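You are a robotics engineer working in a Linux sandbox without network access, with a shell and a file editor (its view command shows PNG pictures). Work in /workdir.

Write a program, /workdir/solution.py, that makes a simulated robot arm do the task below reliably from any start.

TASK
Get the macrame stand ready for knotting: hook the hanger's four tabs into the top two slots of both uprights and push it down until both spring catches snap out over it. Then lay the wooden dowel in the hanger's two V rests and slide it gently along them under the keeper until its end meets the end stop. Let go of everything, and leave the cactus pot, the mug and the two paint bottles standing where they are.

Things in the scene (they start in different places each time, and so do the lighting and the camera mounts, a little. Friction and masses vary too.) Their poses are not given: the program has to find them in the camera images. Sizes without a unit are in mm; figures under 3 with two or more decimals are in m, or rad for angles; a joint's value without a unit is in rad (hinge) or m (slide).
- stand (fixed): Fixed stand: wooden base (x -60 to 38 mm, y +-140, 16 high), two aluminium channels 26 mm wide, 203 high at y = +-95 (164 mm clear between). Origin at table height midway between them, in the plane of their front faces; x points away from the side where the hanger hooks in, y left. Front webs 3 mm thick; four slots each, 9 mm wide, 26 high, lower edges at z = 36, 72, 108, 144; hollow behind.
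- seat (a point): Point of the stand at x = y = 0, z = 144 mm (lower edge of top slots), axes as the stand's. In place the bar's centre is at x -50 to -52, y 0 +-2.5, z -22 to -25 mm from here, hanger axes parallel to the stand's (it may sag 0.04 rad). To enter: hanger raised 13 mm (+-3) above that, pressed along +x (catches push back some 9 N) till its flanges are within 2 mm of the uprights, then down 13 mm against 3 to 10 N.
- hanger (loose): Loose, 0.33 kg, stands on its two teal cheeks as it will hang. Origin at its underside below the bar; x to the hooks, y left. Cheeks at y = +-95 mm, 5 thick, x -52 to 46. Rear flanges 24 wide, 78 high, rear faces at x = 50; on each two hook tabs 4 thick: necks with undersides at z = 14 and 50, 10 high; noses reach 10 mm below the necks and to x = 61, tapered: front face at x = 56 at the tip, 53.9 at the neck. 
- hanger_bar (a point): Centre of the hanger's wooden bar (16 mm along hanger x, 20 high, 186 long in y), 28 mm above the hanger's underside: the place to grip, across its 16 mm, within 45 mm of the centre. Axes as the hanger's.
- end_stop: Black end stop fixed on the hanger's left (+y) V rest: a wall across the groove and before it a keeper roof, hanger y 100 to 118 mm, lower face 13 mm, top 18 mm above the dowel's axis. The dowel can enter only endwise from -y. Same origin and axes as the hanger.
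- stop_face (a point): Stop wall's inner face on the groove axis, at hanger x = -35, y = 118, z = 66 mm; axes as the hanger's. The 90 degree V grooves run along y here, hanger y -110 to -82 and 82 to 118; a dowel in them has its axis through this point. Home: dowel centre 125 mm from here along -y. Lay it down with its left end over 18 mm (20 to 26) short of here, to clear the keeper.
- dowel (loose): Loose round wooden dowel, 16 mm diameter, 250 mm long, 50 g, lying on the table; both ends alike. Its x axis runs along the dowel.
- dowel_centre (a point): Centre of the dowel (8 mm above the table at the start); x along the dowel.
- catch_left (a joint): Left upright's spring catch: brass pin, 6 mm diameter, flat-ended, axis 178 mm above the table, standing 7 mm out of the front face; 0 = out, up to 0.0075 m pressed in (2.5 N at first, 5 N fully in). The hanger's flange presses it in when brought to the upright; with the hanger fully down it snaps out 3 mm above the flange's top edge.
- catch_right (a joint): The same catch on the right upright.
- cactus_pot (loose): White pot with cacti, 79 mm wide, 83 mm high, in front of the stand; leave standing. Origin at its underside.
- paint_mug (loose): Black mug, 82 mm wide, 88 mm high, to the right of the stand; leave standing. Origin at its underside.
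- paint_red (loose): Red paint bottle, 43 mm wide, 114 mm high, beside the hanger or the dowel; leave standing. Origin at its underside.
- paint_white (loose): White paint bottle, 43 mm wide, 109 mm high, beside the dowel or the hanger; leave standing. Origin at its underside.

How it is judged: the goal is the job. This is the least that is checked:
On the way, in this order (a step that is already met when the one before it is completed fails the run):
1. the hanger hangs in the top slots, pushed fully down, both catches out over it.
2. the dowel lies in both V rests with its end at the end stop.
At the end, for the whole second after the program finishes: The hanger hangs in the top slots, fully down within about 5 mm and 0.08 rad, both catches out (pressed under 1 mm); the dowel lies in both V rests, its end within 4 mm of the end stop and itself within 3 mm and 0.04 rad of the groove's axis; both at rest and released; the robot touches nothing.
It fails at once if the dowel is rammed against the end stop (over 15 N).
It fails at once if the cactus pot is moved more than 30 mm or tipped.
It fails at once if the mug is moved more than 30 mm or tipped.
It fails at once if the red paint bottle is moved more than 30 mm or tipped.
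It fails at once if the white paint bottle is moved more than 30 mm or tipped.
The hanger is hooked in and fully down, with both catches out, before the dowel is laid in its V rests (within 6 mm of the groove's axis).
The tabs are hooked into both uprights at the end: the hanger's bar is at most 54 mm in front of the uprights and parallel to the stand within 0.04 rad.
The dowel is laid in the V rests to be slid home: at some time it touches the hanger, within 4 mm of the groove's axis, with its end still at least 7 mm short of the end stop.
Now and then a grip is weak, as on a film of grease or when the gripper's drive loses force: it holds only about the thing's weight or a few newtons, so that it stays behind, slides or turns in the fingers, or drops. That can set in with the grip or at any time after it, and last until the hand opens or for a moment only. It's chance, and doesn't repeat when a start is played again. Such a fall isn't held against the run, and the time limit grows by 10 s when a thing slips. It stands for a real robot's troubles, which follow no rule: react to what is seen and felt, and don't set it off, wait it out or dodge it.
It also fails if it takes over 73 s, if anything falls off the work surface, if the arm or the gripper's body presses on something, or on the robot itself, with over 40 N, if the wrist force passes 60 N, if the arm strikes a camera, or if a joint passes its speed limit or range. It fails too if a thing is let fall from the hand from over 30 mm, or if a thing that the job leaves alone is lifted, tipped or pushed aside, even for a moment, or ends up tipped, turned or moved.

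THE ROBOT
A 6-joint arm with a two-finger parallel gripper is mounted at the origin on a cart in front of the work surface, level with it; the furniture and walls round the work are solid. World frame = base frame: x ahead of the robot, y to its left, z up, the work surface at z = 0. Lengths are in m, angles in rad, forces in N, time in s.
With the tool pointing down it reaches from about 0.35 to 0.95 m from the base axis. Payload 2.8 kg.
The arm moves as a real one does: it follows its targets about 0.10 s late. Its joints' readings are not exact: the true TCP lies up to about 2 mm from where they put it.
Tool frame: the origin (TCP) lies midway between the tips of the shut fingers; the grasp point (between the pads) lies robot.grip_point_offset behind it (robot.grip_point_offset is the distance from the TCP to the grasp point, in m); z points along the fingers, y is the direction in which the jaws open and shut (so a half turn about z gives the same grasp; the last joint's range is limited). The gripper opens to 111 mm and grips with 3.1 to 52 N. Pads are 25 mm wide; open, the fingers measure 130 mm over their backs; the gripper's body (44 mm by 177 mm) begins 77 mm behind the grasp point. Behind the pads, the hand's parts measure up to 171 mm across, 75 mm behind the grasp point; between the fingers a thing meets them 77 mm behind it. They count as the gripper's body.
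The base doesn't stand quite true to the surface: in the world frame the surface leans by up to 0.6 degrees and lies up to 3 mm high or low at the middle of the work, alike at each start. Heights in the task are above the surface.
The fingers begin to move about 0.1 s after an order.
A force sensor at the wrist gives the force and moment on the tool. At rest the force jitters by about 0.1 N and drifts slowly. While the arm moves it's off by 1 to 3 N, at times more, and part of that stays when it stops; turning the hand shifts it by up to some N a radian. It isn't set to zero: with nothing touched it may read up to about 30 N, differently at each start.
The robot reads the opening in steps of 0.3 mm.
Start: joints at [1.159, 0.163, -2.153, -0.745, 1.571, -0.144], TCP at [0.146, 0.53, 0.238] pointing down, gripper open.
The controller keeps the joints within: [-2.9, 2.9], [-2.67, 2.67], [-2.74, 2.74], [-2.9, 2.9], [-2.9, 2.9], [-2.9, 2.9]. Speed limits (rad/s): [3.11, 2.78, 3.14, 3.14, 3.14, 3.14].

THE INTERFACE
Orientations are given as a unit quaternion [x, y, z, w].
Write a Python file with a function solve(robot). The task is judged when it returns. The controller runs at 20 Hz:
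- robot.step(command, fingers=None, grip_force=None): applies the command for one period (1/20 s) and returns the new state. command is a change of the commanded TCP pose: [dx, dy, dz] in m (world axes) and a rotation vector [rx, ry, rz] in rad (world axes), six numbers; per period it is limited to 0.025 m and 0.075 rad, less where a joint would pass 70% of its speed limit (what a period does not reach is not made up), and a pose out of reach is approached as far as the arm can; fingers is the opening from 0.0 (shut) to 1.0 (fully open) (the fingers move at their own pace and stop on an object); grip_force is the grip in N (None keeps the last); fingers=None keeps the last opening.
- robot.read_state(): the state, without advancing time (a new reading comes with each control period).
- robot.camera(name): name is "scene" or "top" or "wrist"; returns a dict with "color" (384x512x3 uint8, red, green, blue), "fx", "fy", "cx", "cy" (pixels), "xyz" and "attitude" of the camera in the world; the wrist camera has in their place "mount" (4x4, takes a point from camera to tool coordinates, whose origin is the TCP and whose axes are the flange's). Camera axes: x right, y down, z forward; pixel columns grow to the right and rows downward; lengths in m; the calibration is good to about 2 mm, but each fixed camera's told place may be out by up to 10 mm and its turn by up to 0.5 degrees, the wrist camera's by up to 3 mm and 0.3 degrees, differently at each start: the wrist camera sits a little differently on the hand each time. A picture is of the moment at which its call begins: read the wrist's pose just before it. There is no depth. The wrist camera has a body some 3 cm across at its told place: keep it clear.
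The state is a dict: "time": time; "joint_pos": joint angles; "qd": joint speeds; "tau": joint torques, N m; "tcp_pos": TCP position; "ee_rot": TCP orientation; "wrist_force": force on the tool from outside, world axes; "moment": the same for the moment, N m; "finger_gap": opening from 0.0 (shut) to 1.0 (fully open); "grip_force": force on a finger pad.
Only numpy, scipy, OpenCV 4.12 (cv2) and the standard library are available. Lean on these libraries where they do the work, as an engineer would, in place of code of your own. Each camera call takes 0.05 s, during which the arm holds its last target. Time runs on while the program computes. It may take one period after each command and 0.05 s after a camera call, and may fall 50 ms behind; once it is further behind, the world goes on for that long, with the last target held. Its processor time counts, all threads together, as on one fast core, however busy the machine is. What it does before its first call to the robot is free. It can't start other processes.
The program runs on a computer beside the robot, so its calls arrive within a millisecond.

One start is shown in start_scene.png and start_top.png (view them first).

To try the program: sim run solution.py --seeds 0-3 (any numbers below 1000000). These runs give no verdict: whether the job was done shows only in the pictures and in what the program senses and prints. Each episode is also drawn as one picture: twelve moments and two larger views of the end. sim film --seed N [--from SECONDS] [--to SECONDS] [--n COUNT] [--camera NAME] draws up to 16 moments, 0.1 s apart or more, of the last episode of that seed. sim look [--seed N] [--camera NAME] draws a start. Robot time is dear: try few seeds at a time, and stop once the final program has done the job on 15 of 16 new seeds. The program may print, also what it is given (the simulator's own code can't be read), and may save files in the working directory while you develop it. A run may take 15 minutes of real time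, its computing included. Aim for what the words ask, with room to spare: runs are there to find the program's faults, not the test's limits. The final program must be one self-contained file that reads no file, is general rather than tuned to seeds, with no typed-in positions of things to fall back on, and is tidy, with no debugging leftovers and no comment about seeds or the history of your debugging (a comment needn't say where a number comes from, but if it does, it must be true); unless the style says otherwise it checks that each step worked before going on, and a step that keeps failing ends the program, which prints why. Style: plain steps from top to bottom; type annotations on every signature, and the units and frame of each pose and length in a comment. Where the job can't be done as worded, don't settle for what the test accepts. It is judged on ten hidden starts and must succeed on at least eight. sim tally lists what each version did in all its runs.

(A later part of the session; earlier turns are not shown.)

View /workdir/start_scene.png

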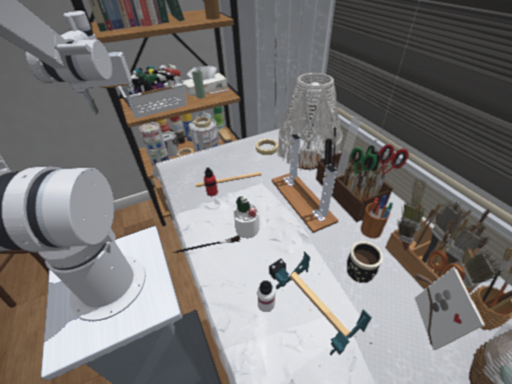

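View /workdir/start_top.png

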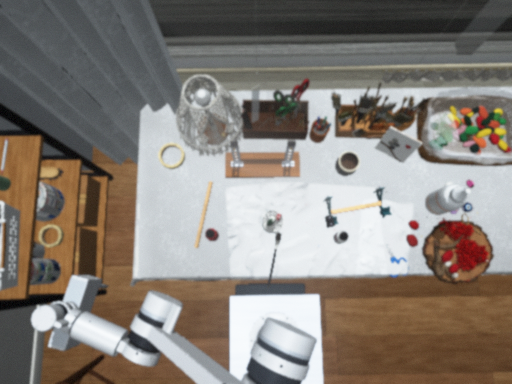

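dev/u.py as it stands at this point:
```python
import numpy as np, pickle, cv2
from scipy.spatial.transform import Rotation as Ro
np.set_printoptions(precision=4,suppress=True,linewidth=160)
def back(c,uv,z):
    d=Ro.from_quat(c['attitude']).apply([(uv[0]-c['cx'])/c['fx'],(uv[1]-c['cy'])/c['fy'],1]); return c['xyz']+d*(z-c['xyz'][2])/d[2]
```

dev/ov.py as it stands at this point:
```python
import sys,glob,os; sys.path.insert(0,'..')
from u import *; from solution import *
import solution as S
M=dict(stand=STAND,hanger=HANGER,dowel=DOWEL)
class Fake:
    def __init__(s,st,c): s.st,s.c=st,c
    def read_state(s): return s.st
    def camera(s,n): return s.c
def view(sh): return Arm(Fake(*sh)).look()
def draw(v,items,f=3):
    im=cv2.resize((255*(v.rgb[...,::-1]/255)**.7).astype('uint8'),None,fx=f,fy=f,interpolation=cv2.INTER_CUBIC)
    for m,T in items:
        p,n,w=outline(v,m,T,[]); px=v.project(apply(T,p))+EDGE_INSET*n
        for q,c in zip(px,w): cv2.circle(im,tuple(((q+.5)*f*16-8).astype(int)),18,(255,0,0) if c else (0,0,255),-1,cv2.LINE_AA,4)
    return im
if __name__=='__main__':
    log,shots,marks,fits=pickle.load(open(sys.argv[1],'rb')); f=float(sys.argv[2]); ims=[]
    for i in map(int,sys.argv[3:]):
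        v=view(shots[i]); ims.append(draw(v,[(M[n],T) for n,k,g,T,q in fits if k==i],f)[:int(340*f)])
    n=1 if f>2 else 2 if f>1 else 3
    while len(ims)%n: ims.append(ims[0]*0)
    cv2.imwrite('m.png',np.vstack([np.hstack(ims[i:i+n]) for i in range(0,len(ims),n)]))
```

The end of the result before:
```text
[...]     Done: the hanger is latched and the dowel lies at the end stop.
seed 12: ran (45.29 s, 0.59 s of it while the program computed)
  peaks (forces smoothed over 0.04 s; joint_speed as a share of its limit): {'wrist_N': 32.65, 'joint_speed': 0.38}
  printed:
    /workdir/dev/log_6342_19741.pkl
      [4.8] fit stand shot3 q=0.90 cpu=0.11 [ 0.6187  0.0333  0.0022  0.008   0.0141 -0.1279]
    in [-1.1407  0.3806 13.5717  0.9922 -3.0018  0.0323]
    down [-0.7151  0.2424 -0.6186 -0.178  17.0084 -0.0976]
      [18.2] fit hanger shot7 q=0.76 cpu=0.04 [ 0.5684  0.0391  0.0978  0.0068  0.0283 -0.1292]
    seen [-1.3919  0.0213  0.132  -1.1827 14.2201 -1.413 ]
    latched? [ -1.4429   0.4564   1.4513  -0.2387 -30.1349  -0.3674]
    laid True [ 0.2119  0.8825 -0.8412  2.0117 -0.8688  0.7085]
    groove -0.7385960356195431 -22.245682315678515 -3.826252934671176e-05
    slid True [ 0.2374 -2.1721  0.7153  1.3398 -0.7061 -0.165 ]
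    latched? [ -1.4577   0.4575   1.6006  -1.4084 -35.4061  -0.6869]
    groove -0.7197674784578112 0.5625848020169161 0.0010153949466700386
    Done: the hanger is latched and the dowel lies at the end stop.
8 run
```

```bash
cd /workdir; sim film --seed 9 --from 9.5 --to 11.2 --n 8 --camera scene; sim film --seed 9 --from 33.5 --to 35.1 --n 6 --camera wrist; ls -t pics | head -12; cd dev; python3 - <<'E'
from u import *
for f,a,b in(('log_91630_19697.pkl',9.3,11.2),('log_4463_19642.pkl',9.2,14)):
    log,shots,marks,fits=pickle.load(open(f,'rb'))
    for s,c in log:
        if a<s['time']<b and (b<12 or round(s['time']*20)%3==0): print(f"{s['time']:.2f}",s['tcp_pos'],s['wrist_force'],s['moment'],round(s['finger_gap']*111,1),round(s['grip_force'],1))
E
```

```text
picture: /workdir/pics/part_0_9.png
picture: /workdir/pics/part_1_9.png
part_1_9.png
part_0_9.png
film_18_12.png
film_18_11.png
film_18_10.png
film_18_9.png
film_18_8.png
film_18_7.png
film_18_6.png
film_18_5.png
film_10_4.png
film_10_3.png
9.38 [ 0.4464 -0.2532  0.0148] [ -7.8345  -4.4221 -12.6982] [ 0.3474 -0.2844 -0.1218] 16.0 21.9
9.43 [ 0.4464 -0.2532  0.0148] [ -7.8978  -3.9136 -12.3732] [ 0.4404 -0.2801 -0.1332] 16.0 11.8
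9.48 [ 0.4464 -0.2532  0.0148] [ -7.6074  -4.4171 -13.3917] [ 0.3685 -0.2997 -0.12  ] 16.0 11.0
9.53 [ 0.4468 -0.2536  0.0159] [ -9.2597  -5.4831 -13.1637] [ 0.1956  0.0551 -0.1158] 16.0 10.9
9.58 [ 0.4468 -0.2536  0.0179] [ -8.9272  -5.1319 -13.9598] [ 0.2578 -0.164  -0.1336] 16.0 10.8
9.63 [ 0.447  -0.2538  0.0221] [-10.2738  -5.1162 -14.3604] [ 0.1783  0.0833 -0.1447] 16.0 10.8
9.68 [ 0.4479 -0.2545  0.0294] [ -9.903   -5.511  -14.6949] [ 0.172   0.0699 -0.1281] 16.0 10.8
9.73 [ 0.4491 -0.2554  0.039 ] [ -8.9693  -5.9024 -12.2571] [ 0.1951 -0.0733 -0.1317] 14.2 0.0
9.78 [ 0.4499 -0.2561  0.0498] [ -8.5008  -5.7493 -11.7266] [ 0.2586 -0.142  -0.1299] 5.0 0.0
9.83 [ 0.4506 -0.2566  0.0612] [ -8.7059  -5.4907 -12.0795] [ 0.276  -0.1113 -0.1239] 1.8 0.0
9.88 [ 0.4523 -0.258   0.0721] [ -8.3422  -5.6698 -10.0546] [ 0.2428 -0.1413 -0.1266] 0.5 0.0
9.93 [ 0.4538 -0.2591  0.0787] [-8.1707 -5.6571 -9.8201] [ 0.2175 -0.1858 -0.1366] 3.4 0.0
9.98 [ 0.453  -0.2585  0.079 ] [ -8.1613  -4.9732 -11.6837] [ 0.2418 -0.1726 -0.1372] 8.1 0.0
10.03 [ 0.4511 -0.257   0.0766] [ -8.2993  -5.1442 -12.4873] [ 0.2588 -0.1162 -0.1067] 13.9 0.0
10.08 [ 0.4495 -0.2557  0.0742] [ -9.1702  -5.0915 -12.2395] [ 0.253  -0.1157 -0.1293] 19.9 0.0
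10.13 [ 0.4483 -0.2548  0.0721] [ -8.5892  -5.013  -12.1549] [ 0.2622 -0.132  -0.1303] 25.9 0.0
10.18 [ 0.4475 -0.2541  0.0707] [ -8.373   -4.6437 -12.3375] [ 0.2557 -0.1253 -0.1377] 32.2 0.0
10.23 [ 0.4471 -0.2538  0.07  ] [ -8.5625  -4.929  -12.2834] [ 0.2452 -0.1166 -0.118 ] 38.3 0.0
10.28 [ 0.4468 -0.2536  0.0697] [ -8.6468  -5.0955 -12.0991] [ 0.2287 -0.1315 -0.1305] 41.9 0.0
10.33 [ 0.4467 -0.2535  0.0696] [ -8.3324  -5.1067 -12.1687] [ 0.2523 -0.1346 -0.1133] 43.2 0.0
10.38 [ 0.4465 -0.2533  0.0694] [ -8.2497  -4.9456 -12.0584] [ 0.2451 -0.1399 -0.132 ] 43.8 0.0
10.43 [ 0.4459 -0.2529  0.0688] [ -8.3081  -5.3494 -11.8294] [ 0.2419 -0.144  -0.1204] 44.0 0.0
10.48 [ 0.4448 -0.252   0.0681] [ -8.502   -4.9754 -12.9742] [ 0.2476 -0.133  -0.1331] 44.0 0.0
10.53 [ 0.4436 -0.251   0.0695] [ -8.6374  -5.0951 -13.2121] [ 0.244  -0.1442 -0.1378] 44.0 0.0
10.58 [ 0.4425 -0.2502  0.0739] [ -8.4341  -5.1252 -13.6428] [ 0.2417 -0.145  -0.1385] 44.0 0.0
10.63 [ 0.4414 -0.2493  0.0815] [ -8.1847  -5.4068 -13.9954] [ 0.2301 -0.1398 -0.1307] 44.0 0.0
10.68 [ 0.4402 -0.2483  0.0915] [ -9.2413  -5.5501 -14.008 ] [ 0.2716 -0.1133 -0.1245] 44.0 0.0
10.73 [ 0.4399 -0.2481  0.1038] [ -8.2379  -5.2234 -13.0786] [ 0.2624 -0.1344 -0.1212] 44.0 0.0
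10.78 [ 0.4406 -0.2486  0.1177] [ -9.1328  -5.7372 -13.1212] [ 0.2405 -0.1438 -0.1269] 44.0 0.0
10.83 [ 0.4413 -0.2492  0.1317] [ -8.0896  -5.2056 -12.0492] [ 0.2494 -0.1338 -0.1193] 44.0 0.0
10.88 [ 0.4418 -0.2496  0.1451] [ -7.8987  -5.8477 -11.8375] [ 0.2535 -0.1567 -0.1386] 44.0 0.0
10.93 [ 0.442  -0.2498  0.158 ] [ -8.4314  -5.7657 -11.7853] [ 0.2465 -0.1227 -0.1268] 44.0 0.0
10.98 [ 0.4421 -0.2499  0.1704] [ -8.1576  -4.8412 -11.8357] [ 0.2424 -0.1344 -0.1165] 44.0 0.0
11.03 [ 0.4422 -0.2499  0.1827] [ -8.6915  -4.6939 -12.7777] [ 0.2486 -0.1454 -0.1354] 44.0 0.0
11.08 [ 0.4424 -0.2501  0.1949] [ -9.175   -4.3579 -11.6823] [ 0.2418 -0.1549 -0.1312] 44.0 0.0
11.13 [ 0.4427 -0.2503  0.2067] [ -9.1526  -5.218  -11.5071] [ 0.2531 -0.1387 -0.1339] 44.0 0.0
11.18 [ 0.443  -0.2505  0.2175] [ -8.218   -5.0449 -11.8687] [ 0.2573 -0.1264 -0.1202] 44.0 0.0
9.29 [ 0.4539 -0.2973  0.0139] [  4.161  -14.6233   1.3844] [-0.3167 -0.0936  0.0844] 24.6 0.0
9.44 [ 0.454  -0.2975  0.0139] [  3.7926 -15.0144   0.8073] [-0.3466 -0.0128  0.1005] 15.7 52.0
9.59 [ 0.454  -0.2975  0.0139] [  3.9546 -14.6282   0.7642] [-0.3392 -0.0296  0.131 ] 15.7 52.0
9.74 [ 0.4546 -0.298   0.0156] [  4.0424 -14.7747  -1.882 ] [-0.4528 -0.1234  0.0945] 15.7 52.0
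9.89 [ 0.4558 -0.2991  0.0299] [  4.7223 -14.6385  -2.5818] [-0.4617 -0.1112  0.078 ] 15.7 52.0
10.04 [ 0.4587 -0.3016  0.0617] [  4.2026 -14.527   -1.6652] [-0.4563 -0.1325  0.1007] 15.7 52.0
10.19 [ 0.4579 -0.3009  0.0927] [  4.0285 -14.9081  -1.4563] [-0.467  -0.114   0.0851] 15.7 52.0
10.34 [ 0.4559 -0.2991  0.1208] [  3.449  -14.5683  -2.1673] [-0.4371 -0.1035  0.0912] 15.7 52.0
10.49 [ 0.4569 -0.3     0.1493] [  4.4015 -15.0011  -0.6544] [-0.4273 -0.1057  0.1033] 15.7 52.0
10.64 [ 0.4574 -0.3005  0.1642] [  4.1758 -14.794    0.1753] [-0.4371 -0.107   0.0909] 15.7 52.0
10.79 [ 0.4568 -0.2988  0.1633] [  3.8091 -15.267   -1.263 ] [-0.4706 -0.0658  0.0913] 15.7 52.0
10.94 [ 0.4602 -0.2881  0.1616] [  4.587  -16.8187  -1.5353] [-0.6052 -0.1247  0.1011] 15.7 52.0
11.09 [ 0.4624 -0.253   0.1573] [  4.1649 -15.3813  -2.9648] [-0.5244 -0.0495  0.0714] 15.7 52.0
11.24 [ 0.4714 -0.2068  0.1571] [  3.6827 -15.4542  -0.5048] [-0.4934 -0.0972  0.0551] 15.7 52.0
11.39 [ 0.4824 -0.1555  0.1551] [  3.7997 -14.2271  -1.8552] [-0.4536 -0.1086  0.0557] 15.7 52.0
11.54 [ 0.4938 -0.1041  0.1541] [  3.33   -14.8726  -1.4778] [-0.4447 -0.1119  0.0631] 15.7 52.0
11.69 [ 0.5025 -0.0573  0.1538] [  4.3789 -13.3613  -0.5398] [-0.3054 -0.1412  0.0529] 15.7 52.0
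11.84 [ 0.504  -0.0341  0.1501] [  4.435  -13.9614  -1.7095] [-0.3171 -0.115   0.0652] 15.7 52.0
11.99 [ 0.5062 -0.0328  0.1504] [  4.541  -14.6407  -1.3217] [-0.4464 -0.1006  0.0621] 15.7 52.0
12.14 [ 0.5113 -0.0339  0.148 ] [  3.6309 -14.4398  -0.6016] [-0.4325 -0.0459  0.0594] 15.7 52.0
12.29 [ 0.5209 -0.0361  0.1355] [  4.5011 -14.9299  -1.4842] [-0.4633 -0.1036  0.0587] 15.7 52.0
12.44 [ 0.5279 -0.037   0.1226] [  4.0354 -15.1615  -4.3731] [-0.942  -0.0652  0.0724] 15.7 52.0
12.59 [ 0.5305 -0.0365  0.121 ] [  4.1888 -14.615   -1.7404] [-0.4603 -0.0952  0.0656] 15.7 52.0
12.74 [ 0.5307 -0.0362  0.1212] [  4.4785 -14.5276  -1.1261] [-0.4543 -0.0912  0.0575] 15.7 52.0
13.04 [ 0.5313 -0.0362  0.123 ] [  4.094  -14.9439  -2.3259] [-0.451  -0.0674  0.0579] 15.7 52.0
13.19 [ 0.527  -0.0355  0.1344] [  5.1137 -14.01    -2.7242] [-0.3486 -0.1459  0.0542] 15.7 52.0
13.34 [ 0.5123 -0.0494  0.1534] [  5.0131 -14.4786  -1.0699] [-0.2929 -0.0355  0.0571] 15.7 52.0
13.49 [ 0.5024 -0.0888  0.1621] [  4.6758 -15.1735  -0.9481] [-0.4174 -0.0797  0.0588] 15.7 52.0
13.64 [ 0.4903 -0.1325  0.1602] [  4.2273 -15.604   -2.0599] [-0.4597 -0.1039  0.0608] 15.7 52.0
13.79 [ 0.4789 -0.1757  0.1612] [  4.808  -15.0596  -1.0616] [-0.4567 -0.0744  0.0663] 15.7 52.0
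13.94 [ 0.4713 -0.2199  0.1662] [  4.1572 -14.8444  -1.3781] [-0.4862 -0.0842  0.042 ] 15.7 52.0
```

View /workdir/pics/film_18_9.png

View /workdir/pics/part_1_9.png

```bash
cd /workdir/dev; python3 - <<'E'
from ov import *
log,shots,marks,fits=pickle.load(open('log_4463_19642.pkl','rb'))
for n,k,g,T,q in fits:
    if n=='hanger' and k<13: print(k,round(q,2),numbers(inv(Arm(Fake(*shots[k])).hand())@T)*1e3,numbers(T))
E
python3 ov.py log_4463_19642.pkl 1.9 5 6 10 11 12 9
```

View /workdir/dev/m.png

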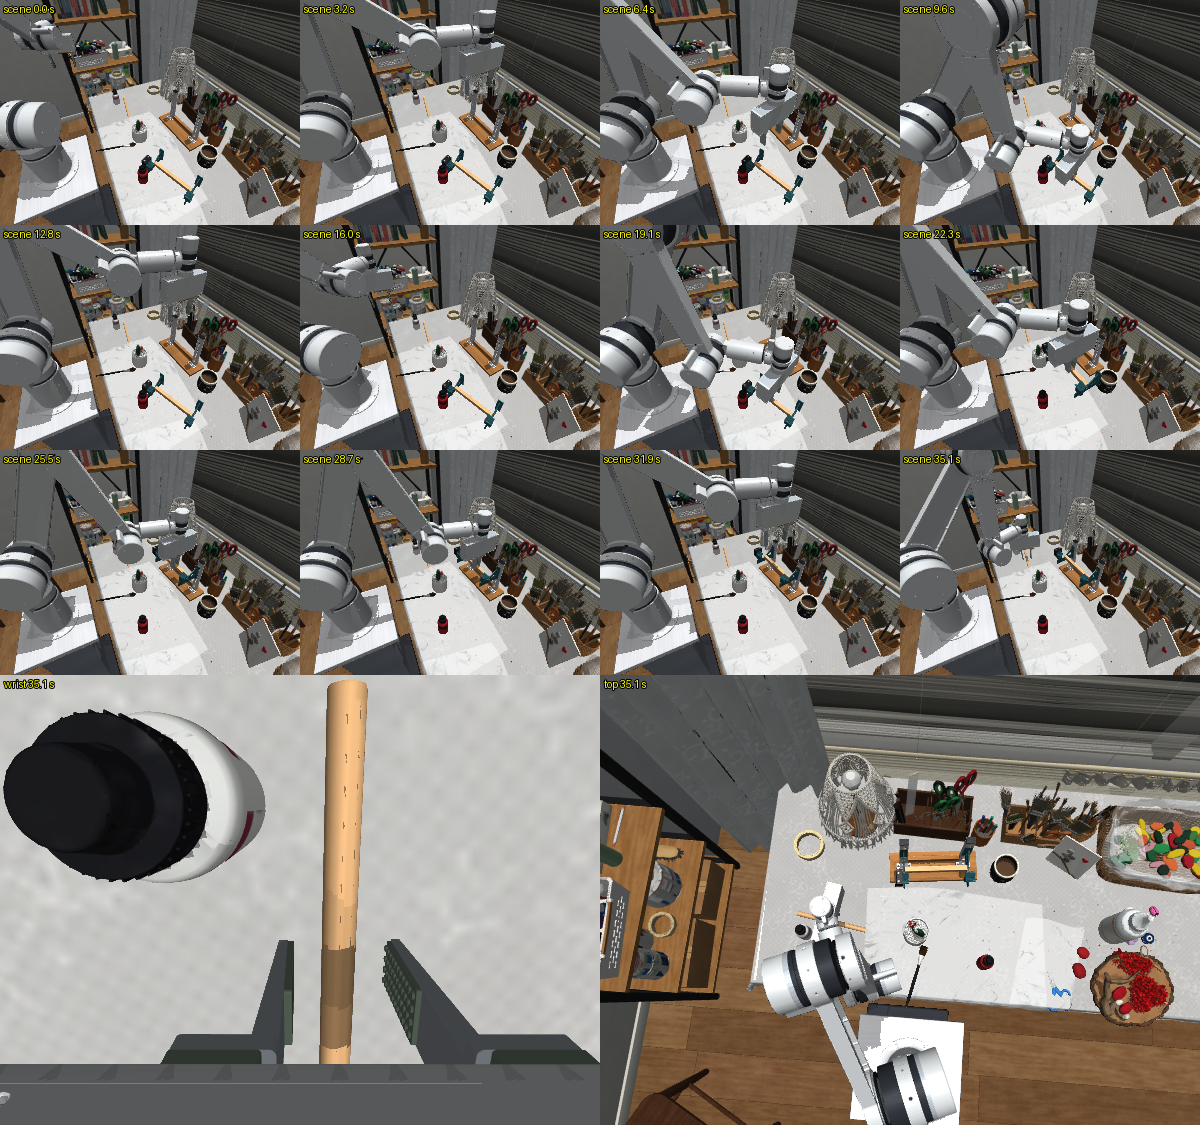

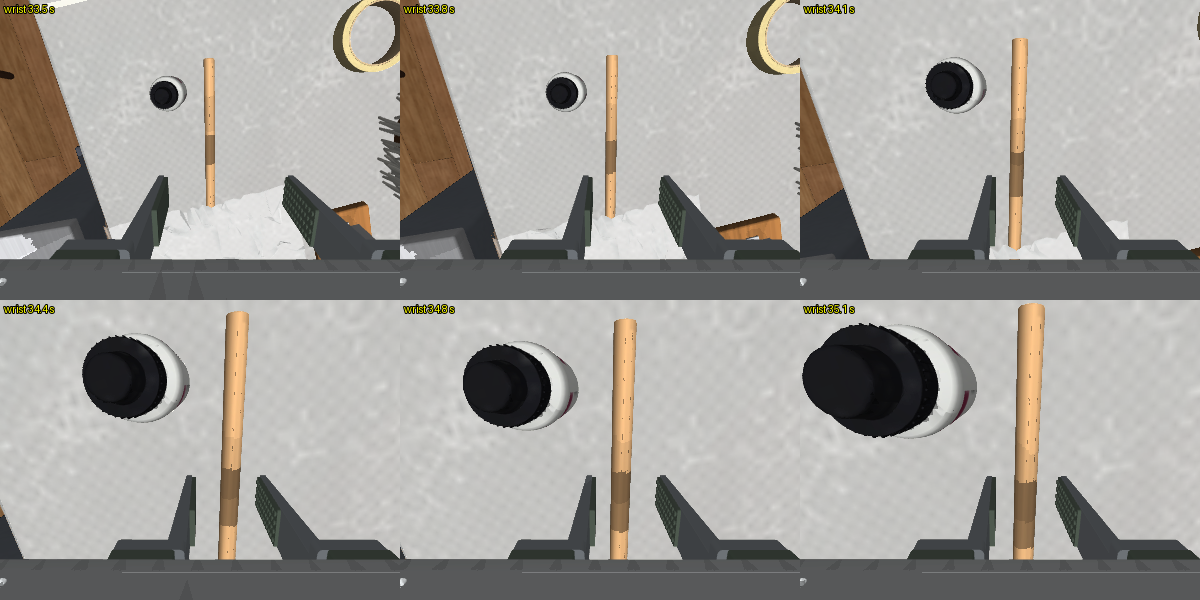

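```text
4 0.96 [   1.661    -3.5386 -164.6493   -6.2587   -4.7656  -12.9102] [ 0.4538 -0.2706  0.003   0.0014 -0.0001  0.0295]
5 0.76 [ -2.0068  27.6164 -12.7799   3.9359  -2.0988  -0.9573] [ 0.4512 -0.2699  0.0012  0.0072 -0.0012  0.0276]
6 0.9 [ -1.3683  25.1799 -16.3534 -54.8145  -1.1731   5.7554] [ 0.5328 -0.0108  0.1051 -0.046   0.0089 -0.1385]
7 0.2 [  16.4344    5.9593 -192.2522   -0.1618    6.9503   44.6706] [ 0.5603 -0.0184  0.0906  0.0061  0.0163 -0.1036]
7 0.18 [  21.9031    8.4231 -165.2817   17.5227 -214.8372  -11.1658] [ 0.5663 -0.017   0.1175  0.0234 -0.2051 -0.1607]
9 0.96 [  -1.4588   -0.4737 -169.8258    0.7706    4.7067    4.1518] [ 0.4536 -0.2708  0.0029 -0.0016  0.001   0.0349]
10 0.77 [ -1.9416  27.6109 -13.3943   8.6476  -1.9691  -0.3029] [ 0.4513 -0.2701  0.0008  0.0089 -0.0003  0.0338]
11 0.84 [ -0.9773  27.3467 -13.3962  -0.7917  -1.4516   2.7713] [ 0.5335 -0.0089  0.1087  0.0076  0.0085 -0.1421]
12 0.75 [ -1.2271  27.0641 -11.5941 -11.4634  -3.1643   1.0935] [ 0.5615 -0.013   0.0974 -0.0036  0.0264 -0.1432]
```

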